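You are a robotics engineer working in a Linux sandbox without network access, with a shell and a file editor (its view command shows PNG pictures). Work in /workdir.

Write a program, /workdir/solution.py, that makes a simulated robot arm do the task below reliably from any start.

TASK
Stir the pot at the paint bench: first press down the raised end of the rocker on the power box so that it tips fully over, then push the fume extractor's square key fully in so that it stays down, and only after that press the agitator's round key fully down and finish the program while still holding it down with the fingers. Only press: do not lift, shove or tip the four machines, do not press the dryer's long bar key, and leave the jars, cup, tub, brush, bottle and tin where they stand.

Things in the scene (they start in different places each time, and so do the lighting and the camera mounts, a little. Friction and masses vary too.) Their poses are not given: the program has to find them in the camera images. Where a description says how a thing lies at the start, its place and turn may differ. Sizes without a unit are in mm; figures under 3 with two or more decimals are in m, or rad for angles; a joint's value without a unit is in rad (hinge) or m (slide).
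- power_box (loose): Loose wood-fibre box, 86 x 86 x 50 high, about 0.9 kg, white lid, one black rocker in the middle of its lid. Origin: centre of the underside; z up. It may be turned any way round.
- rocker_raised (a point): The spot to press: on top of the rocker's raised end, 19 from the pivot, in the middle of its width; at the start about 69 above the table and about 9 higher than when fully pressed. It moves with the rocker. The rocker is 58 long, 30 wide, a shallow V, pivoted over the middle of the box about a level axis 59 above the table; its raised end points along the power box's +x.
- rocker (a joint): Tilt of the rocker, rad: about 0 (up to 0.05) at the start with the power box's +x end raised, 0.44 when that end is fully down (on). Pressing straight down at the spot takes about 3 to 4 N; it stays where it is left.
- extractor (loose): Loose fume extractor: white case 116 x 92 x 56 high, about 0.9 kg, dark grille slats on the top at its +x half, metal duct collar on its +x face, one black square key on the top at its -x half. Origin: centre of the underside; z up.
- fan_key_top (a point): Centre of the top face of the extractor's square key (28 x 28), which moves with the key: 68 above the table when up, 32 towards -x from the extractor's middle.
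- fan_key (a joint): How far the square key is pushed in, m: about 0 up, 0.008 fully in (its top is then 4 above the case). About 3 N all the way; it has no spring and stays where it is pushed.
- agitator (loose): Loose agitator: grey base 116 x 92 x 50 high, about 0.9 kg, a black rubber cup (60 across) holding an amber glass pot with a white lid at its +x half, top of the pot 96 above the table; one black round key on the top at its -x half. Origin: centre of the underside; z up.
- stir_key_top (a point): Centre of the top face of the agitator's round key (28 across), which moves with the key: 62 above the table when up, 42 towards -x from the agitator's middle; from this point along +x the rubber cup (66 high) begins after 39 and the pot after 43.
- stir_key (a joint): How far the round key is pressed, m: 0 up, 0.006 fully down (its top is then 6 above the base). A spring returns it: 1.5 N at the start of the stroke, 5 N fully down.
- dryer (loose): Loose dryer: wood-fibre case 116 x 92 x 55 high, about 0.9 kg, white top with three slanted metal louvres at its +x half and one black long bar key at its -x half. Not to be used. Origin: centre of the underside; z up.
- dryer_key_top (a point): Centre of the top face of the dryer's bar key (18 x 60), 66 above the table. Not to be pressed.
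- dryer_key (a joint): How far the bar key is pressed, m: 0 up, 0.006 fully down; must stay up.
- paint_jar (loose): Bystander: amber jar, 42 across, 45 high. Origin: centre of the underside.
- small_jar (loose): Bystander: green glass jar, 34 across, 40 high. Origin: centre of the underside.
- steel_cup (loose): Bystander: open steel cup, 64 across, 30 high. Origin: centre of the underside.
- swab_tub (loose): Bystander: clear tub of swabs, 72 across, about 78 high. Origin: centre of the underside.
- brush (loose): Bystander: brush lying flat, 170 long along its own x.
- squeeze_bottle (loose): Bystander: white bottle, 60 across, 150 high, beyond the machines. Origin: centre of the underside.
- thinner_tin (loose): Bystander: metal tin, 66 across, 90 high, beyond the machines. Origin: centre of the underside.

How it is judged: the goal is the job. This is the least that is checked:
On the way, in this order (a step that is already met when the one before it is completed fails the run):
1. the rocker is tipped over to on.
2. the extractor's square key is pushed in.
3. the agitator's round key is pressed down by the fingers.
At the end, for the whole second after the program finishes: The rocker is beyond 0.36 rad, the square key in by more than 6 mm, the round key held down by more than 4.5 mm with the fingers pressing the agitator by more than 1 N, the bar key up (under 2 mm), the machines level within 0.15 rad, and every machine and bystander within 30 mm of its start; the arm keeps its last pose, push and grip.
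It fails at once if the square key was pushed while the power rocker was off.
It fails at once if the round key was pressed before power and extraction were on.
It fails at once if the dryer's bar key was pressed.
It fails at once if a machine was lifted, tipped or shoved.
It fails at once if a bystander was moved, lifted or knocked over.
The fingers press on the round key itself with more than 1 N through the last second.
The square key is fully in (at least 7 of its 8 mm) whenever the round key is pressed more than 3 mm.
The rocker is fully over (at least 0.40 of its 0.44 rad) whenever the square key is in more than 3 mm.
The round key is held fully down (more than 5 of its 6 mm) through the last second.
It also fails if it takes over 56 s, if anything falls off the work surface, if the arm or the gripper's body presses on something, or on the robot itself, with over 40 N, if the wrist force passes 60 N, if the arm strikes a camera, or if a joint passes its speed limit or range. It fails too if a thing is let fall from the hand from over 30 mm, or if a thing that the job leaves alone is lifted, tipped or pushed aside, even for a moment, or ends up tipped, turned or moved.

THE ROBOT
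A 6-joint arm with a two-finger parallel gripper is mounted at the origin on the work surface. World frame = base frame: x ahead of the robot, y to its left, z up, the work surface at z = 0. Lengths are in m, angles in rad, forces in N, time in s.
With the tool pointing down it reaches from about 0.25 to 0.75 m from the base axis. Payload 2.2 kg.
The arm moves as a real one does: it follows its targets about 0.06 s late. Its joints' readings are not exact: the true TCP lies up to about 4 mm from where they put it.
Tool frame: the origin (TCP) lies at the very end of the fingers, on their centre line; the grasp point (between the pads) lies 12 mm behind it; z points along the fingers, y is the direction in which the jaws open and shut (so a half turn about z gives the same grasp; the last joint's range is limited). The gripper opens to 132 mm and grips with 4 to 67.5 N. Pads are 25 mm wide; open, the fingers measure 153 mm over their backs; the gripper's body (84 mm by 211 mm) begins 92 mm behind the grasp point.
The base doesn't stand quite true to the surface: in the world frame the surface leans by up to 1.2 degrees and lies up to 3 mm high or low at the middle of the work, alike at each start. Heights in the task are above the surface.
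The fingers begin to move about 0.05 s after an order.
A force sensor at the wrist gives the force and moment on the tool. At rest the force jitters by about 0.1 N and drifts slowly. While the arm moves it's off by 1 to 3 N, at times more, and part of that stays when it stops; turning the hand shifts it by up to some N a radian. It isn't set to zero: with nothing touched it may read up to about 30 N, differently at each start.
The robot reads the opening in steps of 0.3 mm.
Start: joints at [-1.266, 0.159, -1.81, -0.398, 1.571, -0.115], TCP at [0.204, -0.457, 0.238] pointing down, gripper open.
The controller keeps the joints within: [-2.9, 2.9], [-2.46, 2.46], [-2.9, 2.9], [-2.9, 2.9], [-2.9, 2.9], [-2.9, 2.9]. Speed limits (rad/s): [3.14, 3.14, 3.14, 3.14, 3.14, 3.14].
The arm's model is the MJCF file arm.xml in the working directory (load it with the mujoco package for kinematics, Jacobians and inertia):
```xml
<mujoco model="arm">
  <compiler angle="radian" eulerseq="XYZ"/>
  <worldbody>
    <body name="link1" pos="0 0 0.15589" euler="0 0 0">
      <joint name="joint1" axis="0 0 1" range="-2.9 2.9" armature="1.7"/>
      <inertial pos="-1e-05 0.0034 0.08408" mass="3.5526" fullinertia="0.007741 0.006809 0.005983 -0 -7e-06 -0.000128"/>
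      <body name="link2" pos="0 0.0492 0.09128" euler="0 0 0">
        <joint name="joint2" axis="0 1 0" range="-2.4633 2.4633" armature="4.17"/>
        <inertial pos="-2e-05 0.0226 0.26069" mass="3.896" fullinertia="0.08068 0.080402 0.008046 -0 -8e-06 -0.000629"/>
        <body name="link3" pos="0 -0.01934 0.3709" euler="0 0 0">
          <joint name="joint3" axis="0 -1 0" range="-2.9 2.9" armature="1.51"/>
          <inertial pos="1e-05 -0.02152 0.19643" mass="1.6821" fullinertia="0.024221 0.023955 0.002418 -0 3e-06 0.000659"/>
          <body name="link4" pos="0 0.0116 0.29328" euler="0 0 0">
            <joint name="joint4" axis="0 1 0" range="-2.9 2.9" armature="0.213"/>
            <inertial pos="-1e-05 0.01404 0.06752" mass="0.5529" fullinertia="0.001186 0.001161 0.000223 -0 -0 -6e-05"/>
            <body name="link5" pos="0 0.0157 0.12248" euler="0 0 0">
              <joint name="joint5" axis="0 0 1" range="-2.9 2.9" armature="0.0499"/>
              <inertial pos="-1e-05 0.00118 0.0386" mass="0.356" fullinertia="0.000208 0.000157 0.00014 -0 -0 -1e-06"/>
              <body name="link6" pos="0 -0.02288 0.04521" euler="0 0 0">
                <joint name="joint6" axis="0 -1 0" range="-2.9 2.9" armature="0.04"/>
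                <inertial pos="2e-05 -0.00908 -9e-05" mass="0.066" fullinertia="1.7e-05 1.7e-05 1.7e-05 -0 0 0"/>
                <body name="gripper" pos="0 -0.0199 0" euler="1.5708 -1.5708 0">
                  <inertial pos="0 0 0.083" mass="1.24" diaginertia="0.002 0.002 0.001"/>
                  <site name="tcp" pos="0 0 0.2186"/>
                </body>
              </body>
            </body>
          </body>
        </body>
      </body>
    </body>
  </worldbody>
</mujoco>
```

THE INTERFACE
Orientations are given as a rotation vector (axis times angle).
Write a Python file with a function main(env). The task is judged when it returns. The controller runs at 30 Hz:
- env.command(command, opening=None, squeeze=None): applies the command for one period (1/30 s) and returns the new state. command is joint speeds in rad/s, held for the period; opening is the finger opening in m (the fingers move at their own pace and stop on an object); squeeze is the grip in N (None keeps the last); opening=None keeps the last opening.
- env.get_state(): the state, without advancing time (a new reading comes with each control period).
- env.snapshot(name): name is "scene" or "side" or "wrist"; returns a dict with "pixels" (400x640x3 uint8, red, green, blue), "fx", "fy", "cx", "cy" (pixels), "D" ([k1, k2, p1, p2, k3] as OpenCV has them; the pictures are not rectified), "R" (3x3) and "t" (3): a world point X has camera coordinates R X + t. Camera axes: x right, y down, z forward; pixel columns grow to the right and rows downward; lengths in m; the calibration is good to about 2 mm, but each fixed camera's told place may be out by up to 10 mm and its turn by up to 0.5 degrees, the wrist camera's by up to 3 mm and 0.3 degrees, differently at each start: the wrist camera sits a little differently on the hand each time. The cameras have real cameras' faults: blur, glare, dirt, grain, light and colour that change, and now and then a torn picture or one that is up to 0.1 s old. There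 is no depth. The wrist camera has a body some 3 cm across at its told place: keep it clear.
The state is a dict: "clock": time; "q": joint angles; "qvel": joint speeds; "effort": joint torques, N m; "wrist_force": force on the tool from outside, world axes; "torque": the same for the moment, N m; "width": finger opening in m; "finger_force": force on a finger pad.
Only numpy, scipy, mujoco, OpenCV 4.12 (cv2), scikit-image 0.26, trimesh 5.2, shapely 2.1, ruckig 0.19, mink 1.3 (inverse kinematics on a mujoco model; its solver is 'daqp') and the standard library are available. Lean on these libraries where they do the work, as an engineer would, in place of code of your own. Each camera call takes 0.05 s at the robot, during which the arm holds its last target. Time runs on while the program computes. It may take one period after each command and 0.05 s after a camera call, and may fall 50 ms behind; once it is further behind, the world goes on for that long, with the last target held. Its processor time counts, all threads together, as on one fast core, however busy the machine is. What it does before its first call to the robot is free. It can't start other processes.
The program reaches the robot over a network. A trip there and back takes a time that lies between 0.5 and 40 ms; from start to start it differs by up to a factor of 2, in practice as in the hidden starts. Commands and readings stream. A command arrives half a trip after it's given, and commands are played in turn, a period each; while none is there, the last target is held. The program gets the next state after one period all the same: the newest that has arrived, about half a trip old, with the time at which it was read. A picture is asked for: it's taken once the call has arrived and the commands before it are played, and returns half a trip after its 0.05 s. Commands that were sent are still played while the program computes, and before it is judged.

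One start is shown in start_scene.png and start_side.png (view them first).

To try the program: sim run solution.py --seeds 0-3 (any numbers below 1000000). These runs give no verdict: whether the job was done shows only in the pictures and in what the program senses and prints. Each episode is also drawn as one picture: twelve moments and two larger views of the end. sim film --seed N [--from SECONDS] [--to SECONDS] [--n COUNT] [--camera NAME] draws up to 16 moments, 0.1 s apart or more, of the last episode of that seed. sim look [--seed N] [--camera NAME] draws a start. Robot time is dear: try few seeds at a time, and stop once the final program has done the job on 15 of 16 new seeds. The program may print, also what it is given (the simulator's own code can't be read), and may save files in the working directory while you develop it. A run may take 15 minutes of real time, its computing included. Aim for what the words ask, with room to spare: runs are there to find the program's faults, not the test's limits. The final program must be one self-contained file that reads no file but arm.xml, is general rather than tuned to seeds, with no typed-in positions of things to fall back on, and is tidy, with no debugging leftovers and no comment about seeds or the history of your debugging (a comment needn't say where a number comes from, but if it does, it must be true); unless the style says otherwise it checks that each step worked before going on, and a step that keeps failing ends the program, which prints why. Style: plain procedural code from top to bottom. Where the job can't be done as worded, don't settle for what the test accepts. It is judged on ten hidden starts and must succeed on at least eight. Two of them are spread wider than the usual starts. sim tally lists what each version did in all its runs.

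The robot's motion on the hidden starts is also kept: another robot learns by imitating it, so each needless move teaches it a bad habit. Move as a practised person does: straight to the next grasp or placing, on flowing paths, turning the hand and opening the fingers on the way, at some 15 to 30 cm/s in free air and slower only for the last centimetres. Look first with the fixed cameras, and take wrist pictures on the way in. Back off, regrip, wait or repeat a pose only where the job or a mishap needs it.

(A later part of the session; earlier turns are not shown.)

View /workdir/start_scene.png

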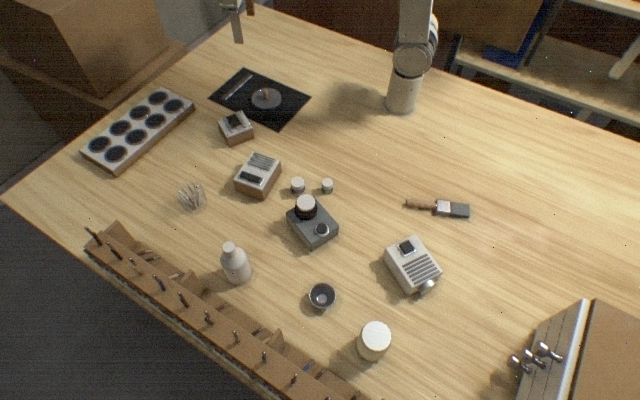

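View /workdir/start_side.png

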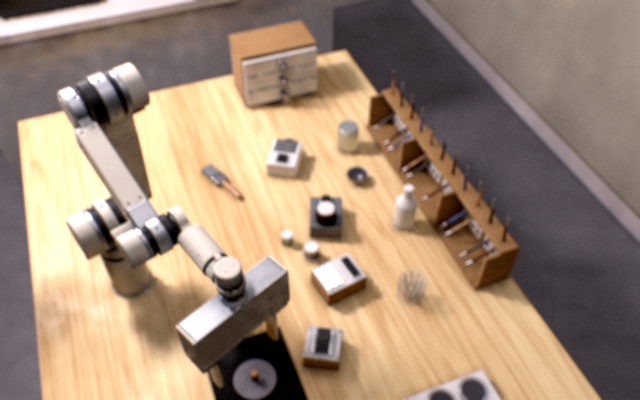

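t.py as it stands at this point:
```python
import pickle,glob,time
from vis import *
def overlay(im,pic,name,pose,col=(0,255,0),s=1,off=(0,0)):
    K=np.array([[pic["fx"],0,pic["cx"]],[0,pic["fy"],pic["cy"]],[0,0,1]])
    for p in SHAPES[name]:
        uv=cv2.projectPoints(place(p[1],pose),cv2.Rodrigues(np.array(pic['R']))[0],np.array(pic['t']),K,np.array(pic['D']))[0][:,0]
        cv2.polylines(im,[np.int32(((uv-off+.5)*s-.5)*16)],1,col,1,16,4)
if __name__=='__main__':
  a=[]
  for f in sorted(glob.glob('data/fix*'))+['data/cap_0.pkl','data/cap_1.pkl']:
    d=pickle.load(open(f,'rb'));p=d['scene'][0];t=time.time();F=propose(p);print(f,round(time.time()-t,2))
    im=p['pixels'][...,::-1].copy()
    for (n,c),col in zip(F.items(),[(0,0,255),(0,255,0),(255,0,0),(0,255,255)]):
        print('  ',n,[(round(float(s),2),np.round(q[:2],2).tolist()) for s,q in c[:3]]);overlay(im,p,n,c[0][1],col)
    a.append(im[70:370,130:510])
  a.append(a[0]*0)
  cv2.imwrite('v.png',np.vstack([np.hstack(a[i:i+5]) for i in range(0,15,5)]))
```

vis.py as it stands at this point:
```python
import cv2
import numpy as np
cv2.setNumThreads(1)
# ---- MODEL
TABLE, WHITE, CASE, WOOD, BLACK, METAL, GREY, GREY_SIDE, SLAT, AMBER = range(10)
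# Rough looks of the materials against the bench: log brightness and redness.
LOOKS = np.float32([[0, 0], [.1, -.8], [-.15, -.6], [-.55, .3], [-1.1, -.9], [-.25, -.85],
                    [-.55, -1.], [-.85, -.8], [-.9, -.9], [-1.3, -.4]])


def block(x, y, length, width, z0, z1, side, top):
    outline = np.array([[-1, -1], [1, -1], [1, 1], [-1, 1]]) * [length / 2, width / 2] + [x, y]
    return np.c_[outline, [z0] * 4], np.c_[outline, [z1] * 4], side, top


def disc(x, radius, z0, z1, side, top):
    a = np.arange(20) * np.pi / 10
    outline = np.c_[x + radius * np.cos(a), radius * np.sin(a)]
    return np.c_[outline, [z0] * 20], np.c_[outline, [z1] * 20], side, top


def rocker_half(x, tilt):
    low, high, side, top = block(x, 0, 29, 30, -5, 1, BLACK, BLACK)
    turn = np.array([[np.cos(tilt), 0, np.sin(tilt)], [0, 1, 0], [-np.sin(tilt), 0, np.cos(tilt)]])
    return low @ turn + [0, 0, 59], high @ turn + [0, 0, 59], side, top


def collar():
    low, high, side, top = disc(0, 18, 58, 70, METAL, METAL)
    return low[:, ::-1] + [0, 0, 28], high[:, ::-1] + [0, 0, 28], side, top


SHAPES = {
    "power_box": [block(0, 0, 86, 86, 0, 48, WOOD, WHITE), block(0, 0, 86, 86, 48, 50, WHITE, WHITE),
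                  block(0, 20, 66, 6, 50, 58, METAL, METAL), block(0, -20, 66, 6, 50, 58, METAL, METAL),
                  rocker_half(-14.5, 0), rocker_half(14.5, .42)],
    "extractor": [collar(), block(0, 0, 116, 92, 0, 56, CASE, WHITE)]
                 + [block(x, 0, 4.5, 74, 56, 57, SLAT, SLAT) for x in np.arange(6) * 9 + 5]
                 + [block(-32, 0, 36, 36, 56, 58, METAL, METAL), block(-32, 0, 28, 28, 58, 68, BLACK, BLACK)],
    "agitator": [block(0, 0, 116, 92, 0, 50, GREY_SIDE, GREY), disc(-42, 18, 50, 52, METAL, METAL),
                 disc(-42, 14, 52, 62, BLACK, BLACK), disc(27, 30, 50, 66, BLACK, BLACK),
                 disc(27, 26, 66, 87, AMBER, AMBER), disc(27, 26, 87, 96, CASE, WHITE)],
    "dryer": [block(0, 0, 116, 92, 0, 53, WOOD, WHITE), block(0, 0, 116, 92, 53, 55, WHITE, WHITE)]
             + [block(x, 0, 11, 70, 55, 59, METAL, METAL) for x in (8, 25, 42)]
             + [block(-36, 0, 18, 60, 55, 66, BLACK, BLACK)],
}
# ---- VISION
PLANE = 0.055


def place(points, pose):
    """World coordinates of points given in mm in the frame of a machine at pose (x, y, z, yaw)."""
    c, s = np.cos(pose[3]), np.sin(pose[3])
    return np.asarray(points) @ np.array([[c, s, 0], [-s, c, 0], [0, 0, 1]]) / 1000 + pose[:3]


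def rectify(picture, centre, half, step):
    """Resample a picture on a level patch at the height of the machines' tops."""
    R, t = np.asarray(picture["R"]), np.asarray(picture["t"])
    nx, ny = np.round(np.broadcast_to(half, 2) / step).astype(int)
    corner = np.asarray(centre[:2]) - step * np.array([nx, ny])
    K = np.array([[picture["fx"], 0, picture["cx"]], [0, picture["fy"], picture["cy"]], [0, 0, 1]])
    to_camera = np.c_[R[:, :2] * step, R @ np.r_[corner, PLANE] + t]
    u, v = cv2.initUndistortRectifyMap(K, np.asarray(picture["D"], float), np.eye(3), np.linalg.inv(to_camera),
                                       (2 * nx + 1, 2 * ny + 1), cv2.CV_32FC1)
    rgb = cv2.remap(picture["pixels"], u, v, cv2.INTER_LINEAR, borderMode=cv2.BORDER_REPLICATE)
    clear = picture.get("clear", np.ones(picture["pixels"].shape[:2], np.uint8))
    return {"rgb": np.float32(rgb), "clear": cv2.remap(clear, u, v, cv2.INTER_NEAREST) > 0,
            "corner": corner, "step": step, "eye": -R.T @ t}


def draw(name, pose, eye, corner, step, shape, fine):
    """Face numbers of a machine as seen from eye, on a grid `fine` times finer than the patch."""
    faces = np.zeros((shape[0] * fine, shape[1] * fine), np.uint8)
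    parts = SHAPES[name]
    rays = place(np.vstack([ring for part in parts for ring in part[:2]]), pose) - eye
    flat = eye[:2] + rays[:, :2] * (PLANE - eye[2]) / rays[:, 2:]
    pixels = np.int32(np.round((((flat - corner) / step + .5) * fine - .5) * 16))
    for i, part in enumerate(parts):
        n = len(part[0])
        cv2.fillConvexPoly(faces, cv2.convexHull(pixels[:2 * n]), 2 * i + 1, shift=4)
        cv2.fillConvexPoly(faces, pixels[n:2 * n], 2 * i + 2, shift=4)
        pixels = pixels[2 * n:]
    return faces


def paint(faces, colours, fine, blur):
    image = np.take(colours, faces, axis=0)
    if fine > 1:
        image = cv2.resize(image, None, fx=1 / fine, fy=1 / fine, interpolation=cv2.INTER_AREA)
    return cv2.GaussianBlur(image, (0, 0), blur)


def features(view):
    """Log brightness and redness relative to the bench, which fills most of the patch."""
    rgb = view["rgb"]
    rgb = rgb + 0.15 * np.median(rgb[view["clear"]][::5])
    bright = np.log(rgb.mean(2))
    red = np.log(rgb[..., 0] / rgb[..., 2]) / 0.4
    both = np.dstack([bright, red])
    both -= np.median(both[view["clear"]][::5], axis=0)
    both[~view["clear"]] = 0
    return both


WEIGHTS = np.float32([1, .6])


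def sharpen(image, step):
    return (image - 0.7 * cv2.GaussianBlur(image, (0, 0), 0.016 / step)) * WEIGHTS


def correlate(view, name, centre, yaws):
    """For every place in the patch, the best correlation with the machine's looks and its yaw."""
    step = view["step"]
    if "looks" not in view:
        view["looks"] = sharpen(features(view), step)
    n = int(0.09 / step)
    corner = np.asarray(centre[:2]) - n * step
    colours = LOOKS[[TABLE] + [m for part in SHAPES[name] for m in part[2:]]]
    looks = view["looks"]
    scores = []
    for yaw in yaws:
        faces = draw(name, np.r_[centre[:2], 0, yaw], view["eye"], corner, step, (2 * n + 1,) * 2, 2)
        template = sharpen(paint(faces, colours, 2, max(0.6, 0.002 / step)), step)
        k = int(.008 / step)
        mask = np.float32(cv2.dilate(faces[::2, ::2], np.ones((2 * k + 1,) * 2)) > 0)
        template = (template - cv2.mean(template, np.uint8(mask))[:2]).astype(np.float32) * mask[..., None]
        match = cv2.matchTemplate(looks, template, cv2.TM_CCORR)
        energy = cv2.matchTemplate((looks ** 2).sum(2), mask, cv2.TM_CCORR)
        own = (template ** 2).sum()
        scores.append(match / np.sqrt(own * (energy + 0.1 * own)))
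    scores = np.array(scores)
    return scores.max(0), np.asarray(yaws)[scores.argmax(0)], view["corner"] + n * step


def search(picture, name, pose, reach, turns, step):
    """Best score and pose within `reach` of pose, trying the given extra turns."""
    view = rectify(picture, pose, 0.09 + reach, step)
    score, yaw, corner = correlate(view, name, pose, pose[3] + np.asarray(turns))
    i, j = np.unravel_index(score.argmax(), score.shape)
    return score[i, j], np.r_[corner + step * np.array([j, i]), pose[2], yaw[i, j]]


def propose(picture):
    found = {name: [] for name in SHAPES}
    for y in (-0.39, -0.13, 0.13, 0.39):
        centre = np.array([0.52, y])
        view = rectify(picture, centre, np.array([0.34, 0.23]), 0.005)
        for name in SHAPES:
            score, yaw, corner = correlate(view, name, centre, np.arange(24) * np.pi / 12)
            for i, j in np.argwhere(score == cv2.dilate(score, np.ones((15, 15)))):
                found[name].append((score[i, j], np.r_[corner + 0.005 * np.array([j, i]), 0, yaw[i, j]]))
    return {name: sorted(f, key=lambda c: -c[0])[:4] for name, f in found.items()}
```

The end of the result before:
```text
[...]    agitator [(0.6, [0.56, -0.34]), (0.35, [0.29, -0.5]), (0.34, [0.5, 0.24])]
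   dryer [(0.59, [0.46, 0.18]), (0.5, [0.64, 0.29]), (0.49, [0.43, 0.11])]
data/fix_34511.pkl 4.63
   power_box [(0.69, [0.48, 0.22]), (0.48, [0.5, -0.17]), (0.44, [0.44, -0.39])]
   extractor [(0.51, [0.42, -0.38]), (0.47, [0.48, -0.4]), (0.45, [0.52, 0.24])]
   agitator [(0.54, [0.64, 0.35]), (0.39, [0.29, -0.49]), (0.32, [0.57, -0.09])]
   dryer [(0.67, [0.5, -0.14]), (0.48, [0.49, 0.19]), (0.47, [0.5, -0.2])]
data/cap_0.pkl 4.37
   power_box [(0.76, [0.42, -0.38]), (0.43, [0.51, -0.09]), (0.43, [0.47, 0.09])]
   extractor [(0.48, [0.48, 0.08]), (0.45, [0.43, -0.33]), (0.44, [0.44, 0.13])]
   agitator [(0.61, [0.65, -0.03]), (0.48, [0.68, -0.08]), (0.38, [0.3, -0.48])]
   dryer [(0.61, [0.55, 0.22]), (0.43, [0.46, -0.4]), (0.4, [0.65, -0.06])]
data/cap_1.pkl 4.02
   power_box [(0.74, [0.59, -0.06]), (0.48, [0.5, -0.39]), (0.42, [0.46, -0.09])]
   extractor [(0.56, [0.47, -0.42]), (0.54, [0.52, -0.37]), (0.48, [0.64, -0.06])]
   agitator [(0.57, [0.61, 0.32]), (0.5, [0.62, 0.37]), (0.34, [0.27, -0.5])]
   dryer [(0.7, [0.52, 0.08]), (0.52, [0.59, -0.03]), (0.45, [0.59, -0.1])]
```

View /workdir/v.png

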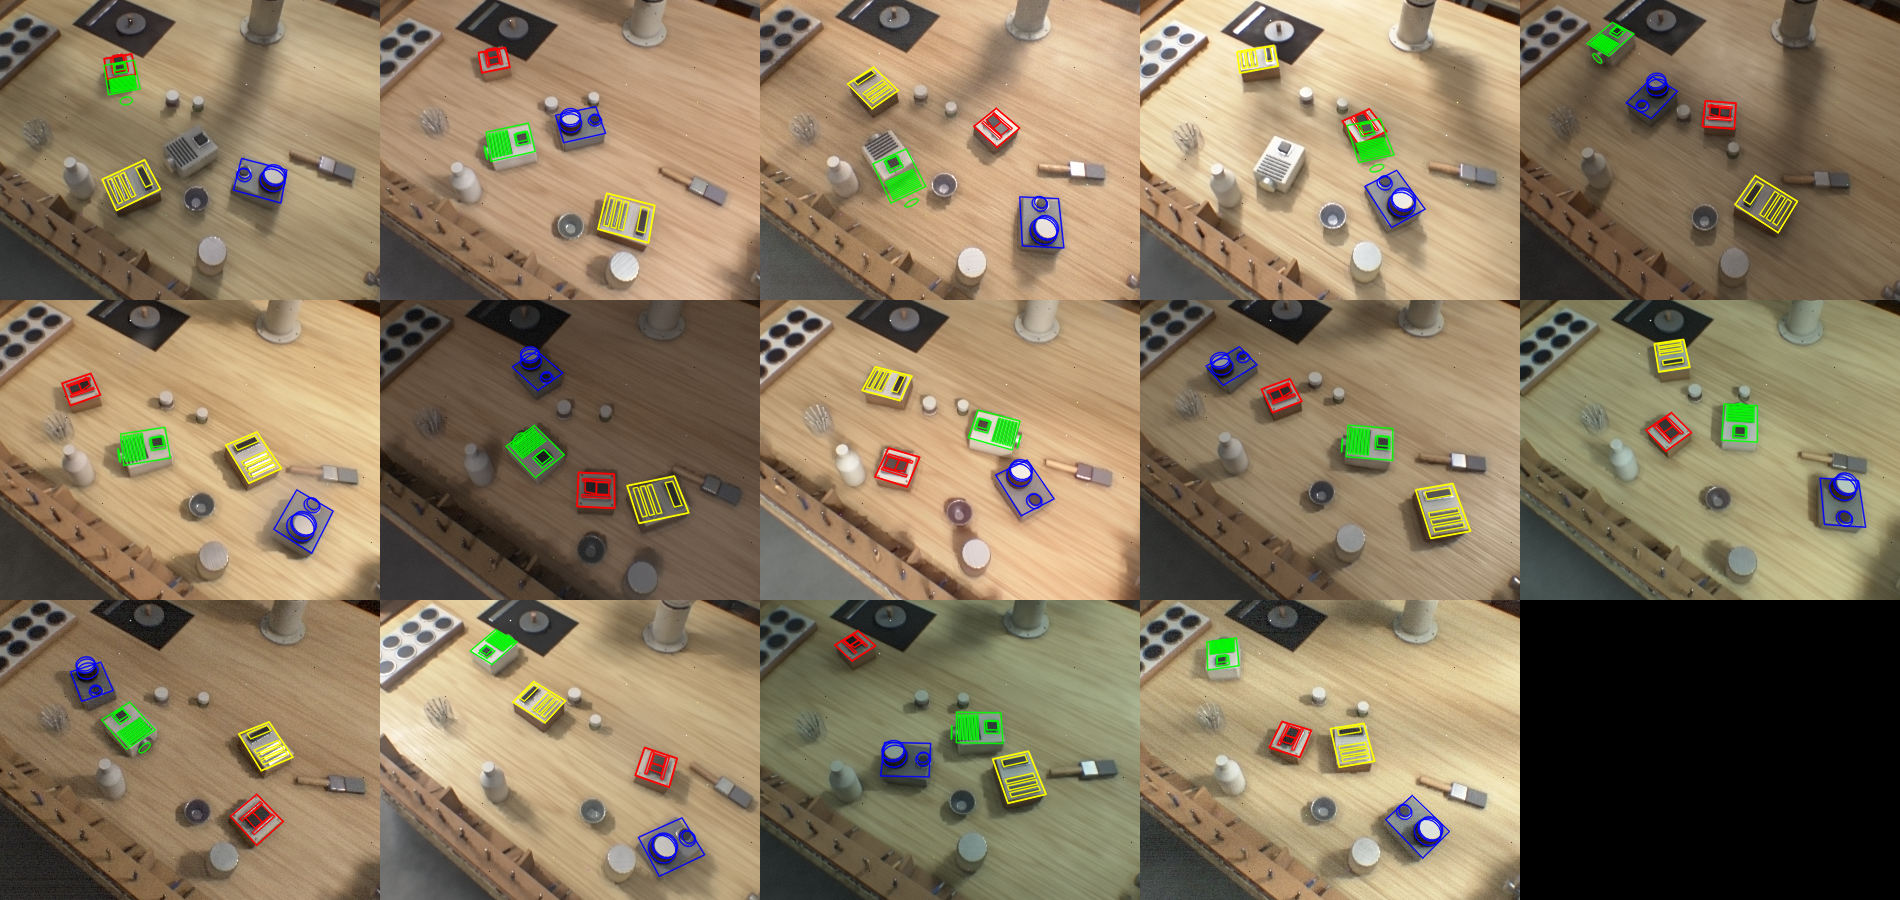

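```bash
cd /workdir; cat >> vis.py <<'E'


def detail(image, step):
    return image - 0.8 * cv2.GaussianBlur(image, (0, 0), max(3, 0.004 / step))


def compare(view, name, pose, blur):
    """Colour each face as the picture has it; return colours, rendering, residual and pixel weights."""
    tone = view["tone"]
    faces = draw(name, pose, view["eye"], view["corner"], view["step"], tone.shape, 3)
    coarse = faces[1::3, 1::3]
    k = int(0.005 / view["step"])
    used = (cv2.dilate(coarse, np.ones((2 * k + 1,) * 2)) > 0) & view["clear"]
    inner = (cv2.dilate(coarse, np.ones((3, 3))) == cv2.erode(coarse, np.ones((3, 3)))) + 0.05
    count = 2 * len(SHAPES[name]) + 1
    total = np.bincount(coarse[used], inner[used], count) + 1e-6
    colours = np.float32([np.bincount(coarse[used], (inner * tone[..., c])[used], count) / total for c in range(3)]).T
    model = paint(faces, colours, 3, blur)
    return colours, model, detail(tone - model, view["step"]), used


def refine(view, name, pose, blur, free=(0, 1, 2, 3), n=6):
    view["tone"] = np.sqrt(view["rgb"] + 4)
    steps = view["step"] * np.array([.5, .5, 2, 10])
    for _ in range(n):
        colours, model, residual, used = compare(view, name, pose, blur)
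        columns = []
        for k in free:
            d = np.eye(4)[k] * steps
            a, b = (paint(draw(name, pose + s, view["eye"], view["corner"], view["step"], model.shape, 3), colours, 3, blur) for s in (d, -d))
            columns.append(detail(a - b, view["step"])[used].ravel() / 2)
        J, r = np.array(columns).T, residual[used].ravel()
        w = 1 / (1 + (r / (2 * r.std())) ** 2)
        pose = pose.copy()
        pose[list(free)] += np.linalg.solve(J.T @ (J * w[:, None]), J.T @ (w * r)) * steps[list(free)]
    return pose, r.std() / detail(view["tone"], view["step"])[used].std()
E
cat > t2.py <<'E'
import pickle,time
from vis import *
from t import overlay
O=[pickle.load(open(f'data/sv_{k}.pkl','rb'))[0] for k in range(2)]
clear=np.ones((400,640),'uint8');clear[302:]=0;cv2.fillConvexPoly(clear,np.int32([[326,218],[378,218],[422,310],[326,310]]),0)
P=[{'power_box':(.59,-.06),'extractor':(.47,-.42),'agitator':(.61,.32),'dryer':(.52,.08)},{'power_box':(.42,-.38),'extractor':(.48,.08),'agitator':(.65,-.03),'dryer':(.55,.22)}]
L={'power_box':[(0,8),(0,9),(0,10),(1,0),(1,1),(1,2)],'extractor':[(0,1),(0,2),(0,3),(0,4),(1,6),(1,3)],'agitator':[(0,14),(1,3),(1,4),(1,6),(1,7),(1,8)],'dryer':[(0,6),(0,8),(0,13),(1,9),(1,10),(1,11)]}
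def rect(p,pose,z):
    g=np.mgrid[-55:55:.25,-70:70:.25];X=place(np.c_[g[1].ravel(),-g[0].ravel(),np.full(g[0].size,z)],pose)
    K=np.array([[p["fx"],0,p["cx"]],[0,p["fy"],p["cy"]],[0,0,1]])
    uv=cv2.projectPoints(X,cv2.Rodrigues(np.array(p['R']))[0],np.array(p['t']),K,np.array(p['D']))[0].reshape(*g[0].shape,2).astype('f4')
    im=cv2.remap(p['pixels'][...,::-1],uv,None,cv2.INTER_CUBIC)
    if im.mean()<100: im=(255*(im/255.)**.55).astype('uint8')
    return im
if __name__=='__main__':
  rows=[];fits=[]
  for n,l in L.items():
    r=[]
    for k,i in l:
        p=O[k][i][0];p['clear']=clear
        s,q=search(p,n,np.r_[P[k][n],0,0],.03,np.arange(48)*np.pi/24,.002)
        v=rectify(p,q,.09,.001);t=time.time();q2,c=refine(v,n,q,.9,n=10);print(n,k,i,round(float(s),2),np.round(q,3),np.round(q2,4),round(float(c),3),round(time.time()-t,2))
        fits.append((n,k,i,q2))
        col,m,res,u=compare(v,n,q2,.9)
        r.append(cv2.resize(np.uint8(np.clip(np.vstack([v['tone']*16,m*16])[...,::-1],0,255)),(320,640),interpolation=cv2.INTER_CUBIC))
    rows.append(np.hstack(r))
  cv2.imwrite('v.png',np.vstack(rows[:2]));cv2.imwrite('v2.png',np.vstack(rows[2:]));pickle.dump(fits,open('data/fits.pkl','wb'))
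E
OMP_NUM_THREADS=1 python t2.py
```

View /workdir/v.png

View /workdir/v2.png

```text
power_box 0 8 0.81 [ 0.596 -0.064  0.     0.131] [ 0.5962 -0.0654 -0.002   0.1569] 0.594 0.39
power_box 0 9 0.67 [ 0.596 -0.064  0.     0.131] [ 0.596  -0.0631  0.0026  0.1619] 0.592 0.29
power_box 0 10 0.6 [ 0.596 -0.064  0.     0.131] [ 0.5955 -0.0639  0.0008  0.1655] 0.659 0.28
power_box 1 0 0.76 [ 0.406 -0.38   0.     1.178] [ 0.4056 -0.3799  0.0023  1.2273] 0.667 0.29
power_box 1 1 0.65 [ 0.406 -0.382  0.     4.451] [ 0.4035 -0.3832 -0.0105  4.409 ] 0.729 0.4
power_box 1 2 0.49 [ 0.406 -0.38   0.     1.178] [ 4.043e-01 -3.802e-01  7.000e-04  1.229e+00] 0.687 0.29
extractor 0 1 0.63 [ 0.482 -0.41   0.     3.796] [ 0.4813 -0.4095  0.0088  3.8271] 0.627 0.29
extractor 0 2 0.58 [ 0.482 -0.41   0.     3.796] [ 0.4811 -0.4095  0.0087  3.8285] 0.647 0.33
extractor 0 3 0.65 [ 0.48  -0.412  0.     3.796] [ 0.4813 -0.4117  0.0102  3.8259] 0.579 0.31
extractor 0 4 0.63 [ 0.484 -0.406  0.     3.796] [ 0.4834 -0.4092  0.012   3.832 ] 0.62 0.36
extractor 1 6 0.35 [0.47  0.076 0.    5.367] [ 0.4659  0.078  -0.0072  5.3503] 0.968 0.33
extractor 1 3 0.28 [0.474 0.072 0.    5.367] [ 0.4733  0.0738 -0.0062  5.3706] 0.97 0.57
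agitator 0 14 0.54 [0.616 0.318 0.    1.309] [ 0.6157  0.3183 -0.0029  1.3004] 0.678 0.56
agitator 1 3 0.64 [ 0.642 -0.03   0.     5.105] [ 0.6426 -0.03   -0.015   5.0888] 0.66 0.3
agitator 1 4 0.64 [ 0.642 -0.03   0.     5.105] [ 0.6424 -0.03   -0.0142  5.0863] 0.671 0.6
agitator 1 6 0.63 [ 0.642 -0.034  0.     5.105] [ 0.642  -0.0338 -0.0059  5.0829] 0.75 0.29
agitator 1 7 0.64 [ 0.644 -0.028  0.     5.105] [ 0.6429 -0.025  -0.0172  5.0898] 0.724 0.29
agitator 1 8 0.61 [ 0.642 -0.03   0.     5.105] [ 0.6409 -0.0295 -0.0179  5.0865] 0.693 0.3
dryer 0 6 0.75 [0.52  0.082 0.    0.654] [0.5214 0.0802 0.0037 0.6555] 0.668 0.3
dryer 0 8 0.74 [0.52  0.082 0.    0.654] [0.5222 0.0802 0.003  0.6594] 0.644 0.3
dryer 0 13 0.7 [0.52  0.08  0.    0.654] [ 0.519   0.0729 -0.0097  0.6682] 0.682 0.31
dryer 1 9 0.59 [0.538 0.226 0.    0.785] [ 0.5376  0.2264 -0.0009  0.7498] 0.797 0.31
dryer 1 10 0.59 [0.536 0.226 0.    0.785] [ 5.358e-01  2.280e-01 -7.000e-04  7.424e-01] 0.749 0.3
dryer 1 11 0.56 [0.538 0.226 0.    0.785] [ 0.5373  0.2275 -0.0027  0.749 ] 0.82 0.29
```

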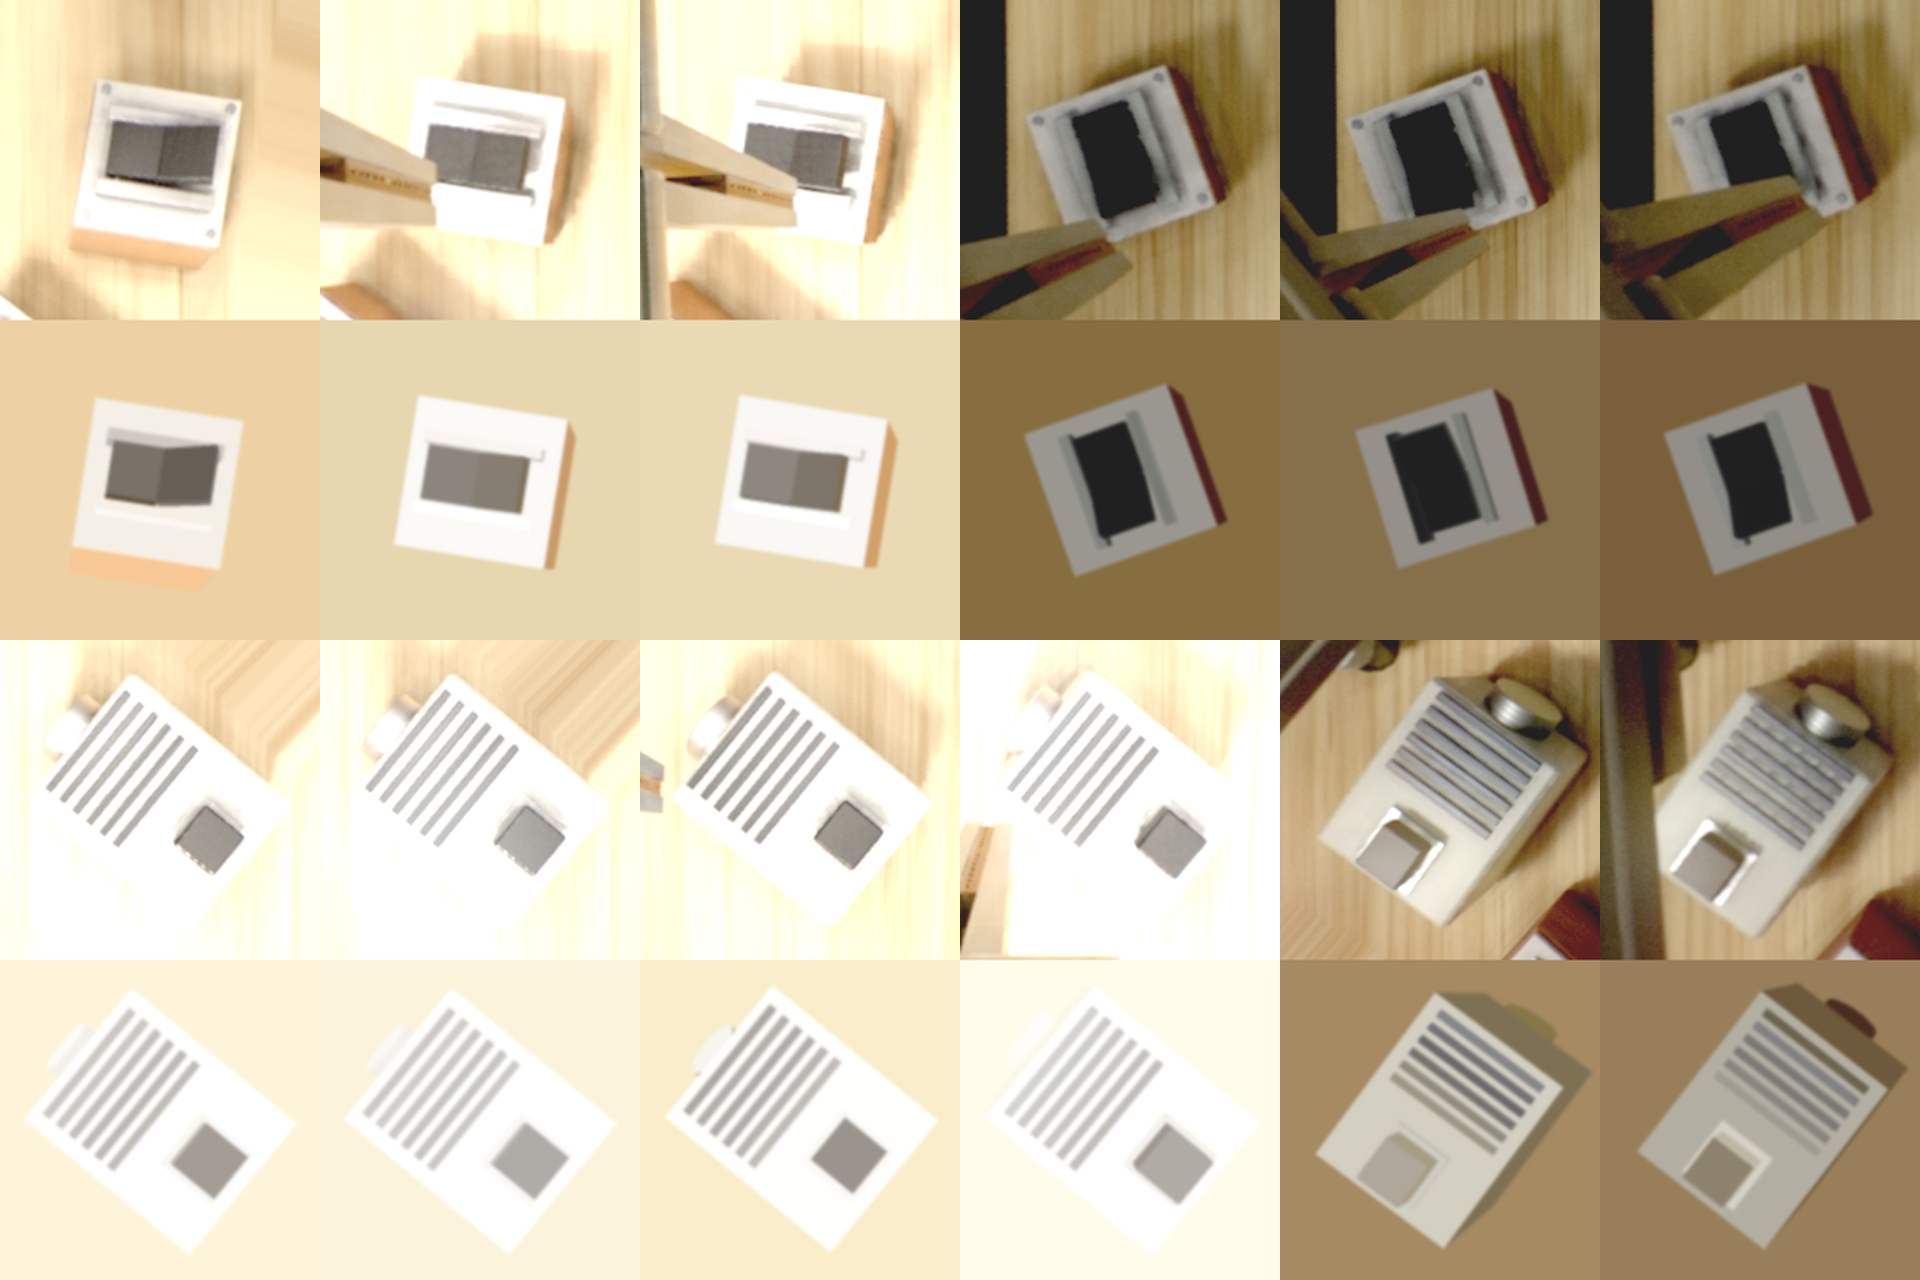

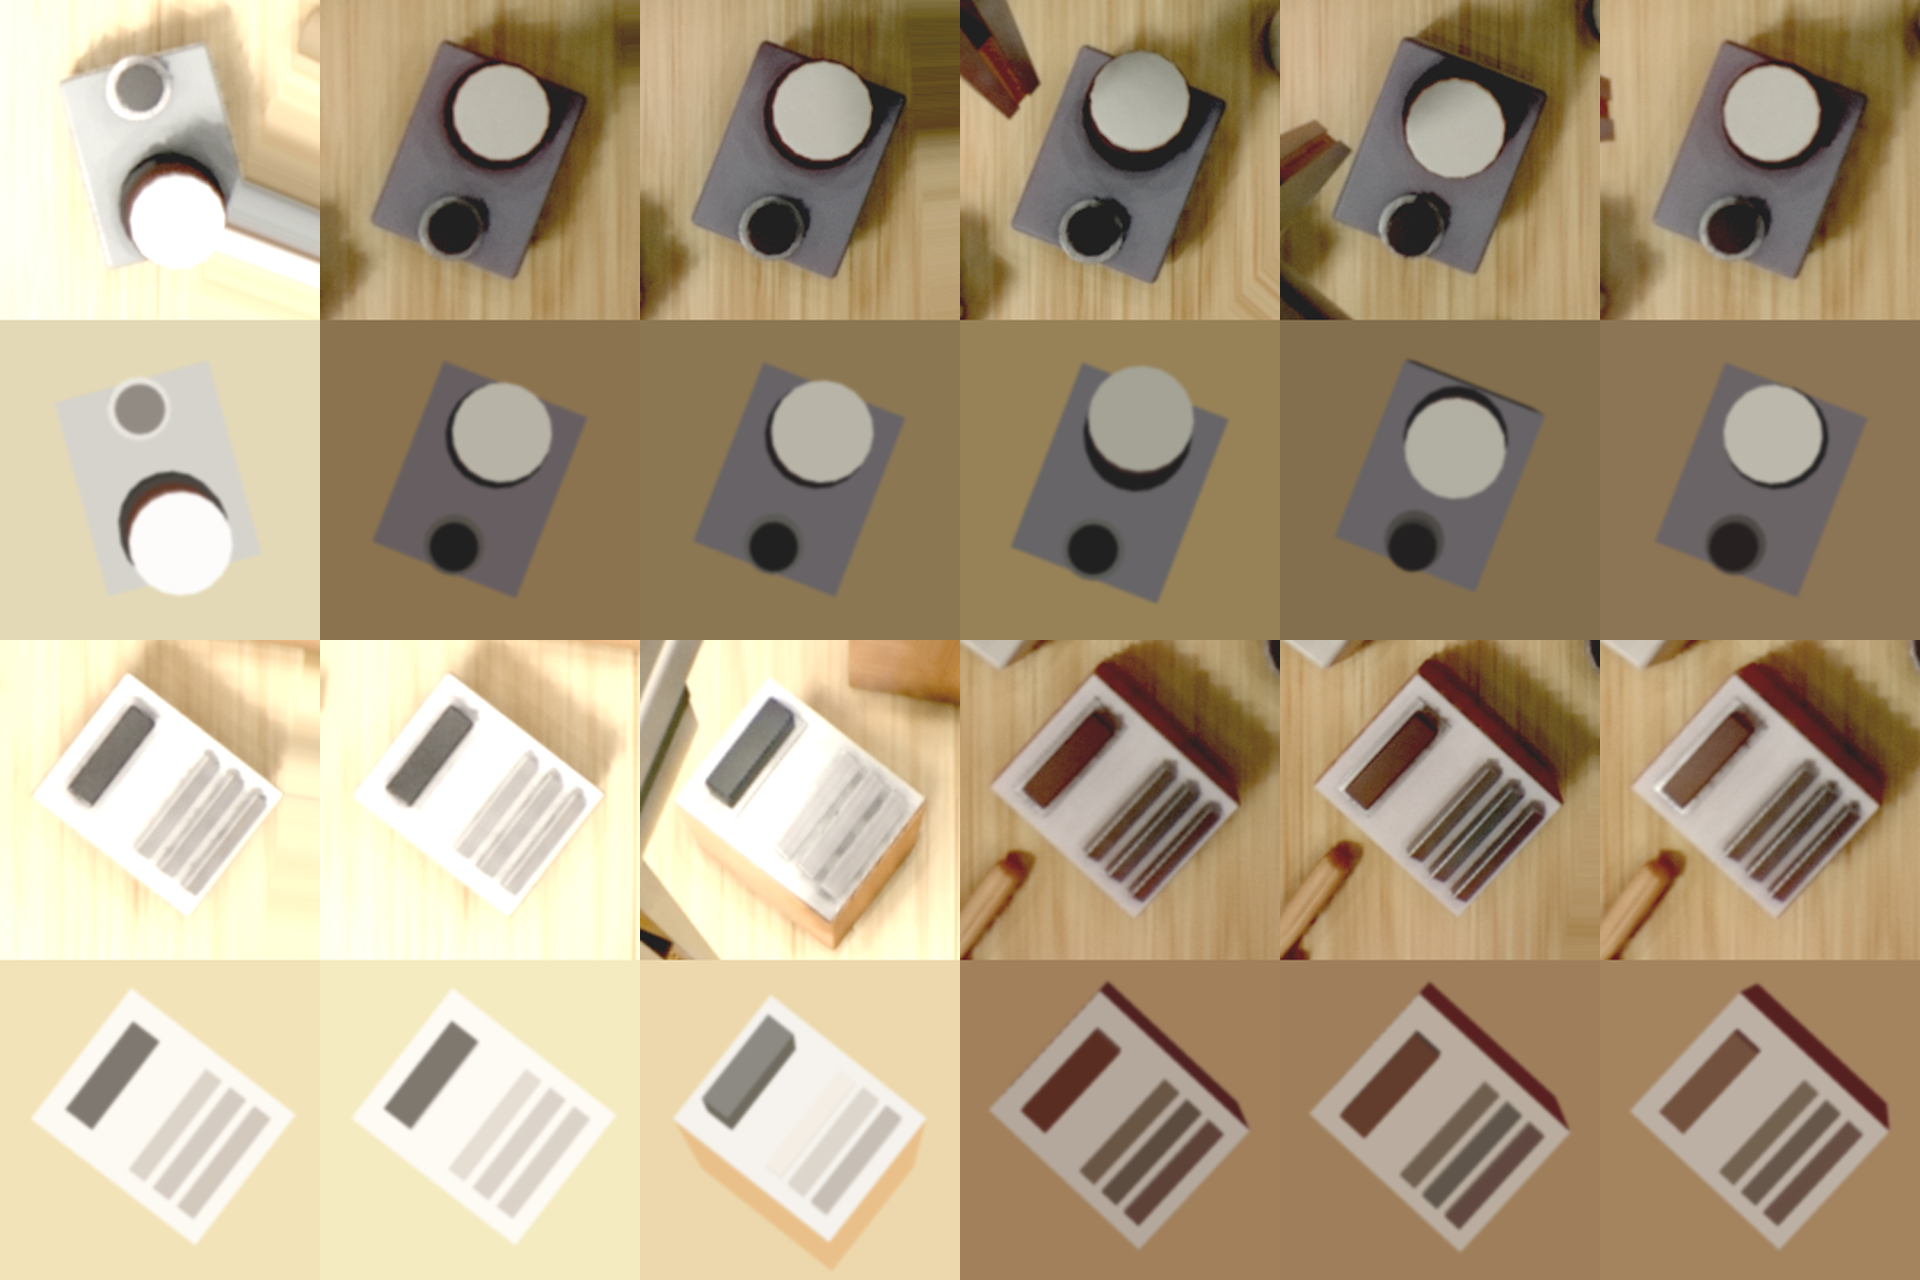

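```bash
cd /workdir; python - <<'E'
s=open('vis.py').read()
s=s.replace('''    rays = place(np.vstack([ring for part in parts for ring in part[:2]]), pose) - eye
''','''    mirror = np.sign(np.cos(pose[3]) * (eye[1] - pose[1]) - np.sin(pose[3]) * (eye[0] - pose[0]))
    rays = place(np.vstack([ring for part in parts for ring in part[:2]]) * [1, mirror, 1], pose) - eye
''')
open('vis.py','w').write(s)
E
cat > cal.py <<'E'
import pickle,sys,vis
from vis import *
from t2 import O,clear
name=sys.argv[1]
def half(x,tilt,L,W,lo,hi):
    low, high, side, top = block(x*L/2, 0, L, W, lo, hi, BLACK, BLACK)
    turn = np.array([[np.cos(tilt), 0, np.sin(tilt)], [0, 1, 0], [-np.sin(tilt), 0, np.cos(tilt)]])
    return low @ turn + [0, 0, 59], high @ turn + [0, 0, 59], side, top
if name=='power_box':
    P=dict(lid=48,ry=20,rl=66,rw=6,rh=58,L=29,W=30,lo=-5,hi=1,t0=0,t1=42)
    def mk(p): return [block(0,0,86,86,0,p['lid'],WOOD,WHITE),block(0,0,86,86,p['lid'],50,WHITE,WHITE),block(0,-p['ry'],p['rl'],p['rw'],50,p['rh'],METAL,METAL),half(-1,p['t0']/100,p['L'],p['W'],p['lo'],p['hi']),half(1,p['t1']/100,p['L'],p['W'],p['lo'],p['hi']),block(0,p['ry'],p['rl'],p['rw'],50,p['rh'],METAL,METAL)]
if name=='extractor':
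    P=dict(x0=6,x1=52,sw=4.5,sl=74,sh=57.5,b=37,bh=58,cr=18,cl=70,cz=28)
    def mk(p):
        lo,hi,a,b=disc(0,p['cr'],58,p['cl'],METAL,METAL)
        return [(lo[:,::-1]+[0,0,p['cz']],hi[:,::-1]+[0,0,p['cz']],a,b),block(0,0,116,92,0,56,CASE,WHITE)]+[block(x,0,p['sw'],p['sl'],56,p['sh'],SLAT,SLAT) for x in np.linspace(p['x0'],p['x1'],6)]+[block(-32,0,p['b'],p['b'],56,p['bh'],METAL,METAL),block(-32,0,28,28,p['bh'],68,BLACK,BLACK)]
if name=='agitator':
    P=dict(rr=18.5,rh=52,lr=24,lz=87,pr=26)
    def mk(p): return [block(0,0,116,92,0,50,GREY_SIDE,GREY),disc(-42,p['rr'],50,p['rh'],METAL,METAL),disc(-42,14,p['rh'],62,BLACK,BLACK),disc(27,30,50,66,BLACK,BLACK),disc(27,p['pr'],66,p['lz'],AMBER,AMBER),disc(27,p['lr'],p['lz'],96,CASE,WHITE)]
if name=='dryer':
    P=dict(lid=53,x0=12,x1=44,w=11,l=70,h=60,kx=-34,bw=24,bl=66,bh=57)
    def mk(p): return [block(0,0,116,92,0,p['lid'],WOOD,WHITE),block(0,0,116,92,p['lid'],55,WHITE,WHITE)]+[block(x,0,p['w'],p['l'],55,p['h'],METAL,METAL) for x in np.linspace(p['x0'],p['x1'],3)]+[block(p['kx'],0,p['bw'],p['bl'],55,p['bh'],METAL,METAL),block(p['kx'],0,18,60,p['bh'],66,BLACK,BLACK)]
V=[];Q=[]
for n,k,i,q in pickle.load(open('data/fits.pkl','rb')):
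    if n==name:
        p=O[k][i][0];p['clear']=clear;q=q.copy();q[2]=0
        if n=='power_box' and k==1:q[3]=1.228
        V.append(rectify(p,q,.09,.001));Q.append(q)
def cost(p):
    SHAPES[name]=mk(p);c=0
    for v,q in zip(V,Q):
        col,m,r,u=compare(v,name,q,.8);c+=np.log((r[v['u']]**2).mean())
    return c
for it in range(7):
    SHAPES[name]=mk(P);cs=[]
    for j,v in enumerate(V):
        Q[j],c=refine(v,name,Q[j],.8,n=4,free=(0,1,3) if it<3 else (0,1,2,3));v['u']=compare(v,name,Q[j],.8)[3];cs.append(c)
    b=cost(P)
    for k in P:
        for d in np.array([1,-1,.4,-.4])*(3 if k[0]=='t' else 1):
            while True:
                p=dict(P);p[k]+=d;c=cost(p)
                if c<b-1e-3:b,P=c,p
                else:break
print(name,{k:round(float(v),1) for k,v in P.items()},np.round(cs,2));print(np.round(Q,4))
E
for n in power_box extractor agitator dryer; do OMP_NUM_THREADS=1 python cal.py $n > $n.txt & done; wait; cat power_box.txt extractor.txt agitator.txt dryer.txt; rm *.txt
```

```text
power_box {'lid': 50.8, 'ry': 19.6, 'rl': 71.4, 'rw': 2.0, 'rh': 59.4, 'L': 30.4, 'W': 32.6, 'lo': -14.4, 'hi': 0.4, 't0': 2.4, 't1': 22.8} [0.56 0.52 0.57 0.54 0.62 0.63]
[[ 5.9760e-01 -6.8800e-02 -9.3000e-03  1.5420e-01]
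 [ 5.9470e-01 -6.4400e-02 -4.1000e-03  1.5850e-01]
 [ 5.9450e-01 -6.4400e-02 -2.6000e-03  1.5710e-01]
 [ 4.0480e-01 -3.8020e-01 -8.0000e-04  1.2260e+00]
 [ 4.0470e-01 -3.8020e-01  1.4000e-03  1.2278e+00]
 [ 4.0390e-01 -3.8010e-01 -9.0000e-04  1.2248e+00]]
extractor {'x0': 5.0, 'x1': 53.0, 'sw': 4.1, 'sl': 70.2, 'sh': 60.7, 'b': 49.0, 'bh': 61.6, 'cr': 11.4, 'cl': 79.8, 'cz': 22.6} [0.37 0.41 0.34 0.82 0.87 0.96]
[[ 4.8280e-01 -4.0900e-01 -4.0000e-04  3.8281e+00]
 [ 4.8260e-01 -4.0910e-01  5.0000e-04  3.8285e+00]
 [ 4.8200e-01 -4.1220e-01  2.0000e-04  3.8275e+00]
 [ 4.8010e-01 -4.1320e-01  1.4600e-02  3.8302e+00]
 [ 4.6070e-01  8.0800e-02 -1.4200e-02  5.3439e+00]
 [ 4.7240e-01  7.4500e-02 -7.5000e-03  5.3766e+00]]
agitator {'rr': 19.1, 'rh': 55.2, 'lr': 24.0, 'lz': 90.6, 'pr': 26.4} [0.59 0.53 0.54 0.61 0.63 0.58]
[[ 6.1520e-01  3.1810e-01 -4.6000e-03  1.3113e+00]
 [ 6.4160e-01 -2.9400e-02 -2.6000e-03  5.0891e+00]
 [ 6.4160e-01 -2.9500e-02 -2.6000e-03  5.0882e+00]
 [ 6.4150e-01 -3.2500e-02 -3.6000e-03  5.0864e+00]
 [ 6.4310e-01 -2.6500e-02 -5.9000e-03  5.0906e+00]
 [ 6.4130e-01 -2.9300e-02 -3.8000e-03  5.0816e+00]]
dryer {'lid': 66.4, 'x0': 10.4, 'x1': 44.0, 'w': 12.2, 'l': 68.0, 'h': 57.0, 'kx': -35.2, 'bw': 23.8, 'bl': 61.6, 'bh': 61.0} [0.64 0.61 0.71 0.7  0.71 0.74]
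[[ 0.521   0.0791 -0.0015  0.6563]
 [ 0.521   0.0791 -0.0031  0.6591]
 [ 0.5189  0.074  -0.0086  0.6611]
 [ 0.5351  0.2282 -0.0049  0.7396]
 [ 0.5348  0.228  -0.0034  0.7406]
 [ 0.5346  0.2291 -0.0078  0.7397]]
```

```bash
cd /workdir; cat > t3.py <<'E'
from t2 import *
L=[(0,8,[.5962,-.0654,-.002,.157],50),(0,8,[.5962,-.0654,-.002,.157],59),(0,10,[.5945,-.0644,-.002,.157],59),(1,0,[.4048,-.3802,-.001,1.226],59),(1,1,[.4047,-.3802,0,1.227],59),(0,3,[.482,-.4122,.003,3.8275],57),(1,6,[.4659,.078,-.004,5.35],57),(1,4,[.6416,-.0295,-.003,5.088],54),(1,10,[.5348,.228,-.003,.7406],57)]
r=[]
for k,i,q,z in L:
    im=rect(O[k][i][0],np.array(q),z)
    for x in range(-60,61,10):
        for y in range(-50,51,10): cv2.circle(im,((x+70)*4,(y+55)*4),1+(x==0)+(y==0),(0,0,255),-1)
    r.append(im)
cv2.imwrite('v.png',np.vstack([np.hstack(r[i:i+3]) for i in (0,3,6)]))
E
python t3.py; sim film --seed 0 --camera wrist --from 11.5 --to 14 --n 4;
```

View /workdir/v.png

```text
picture: /workdir/pics/part_0_0.png
```

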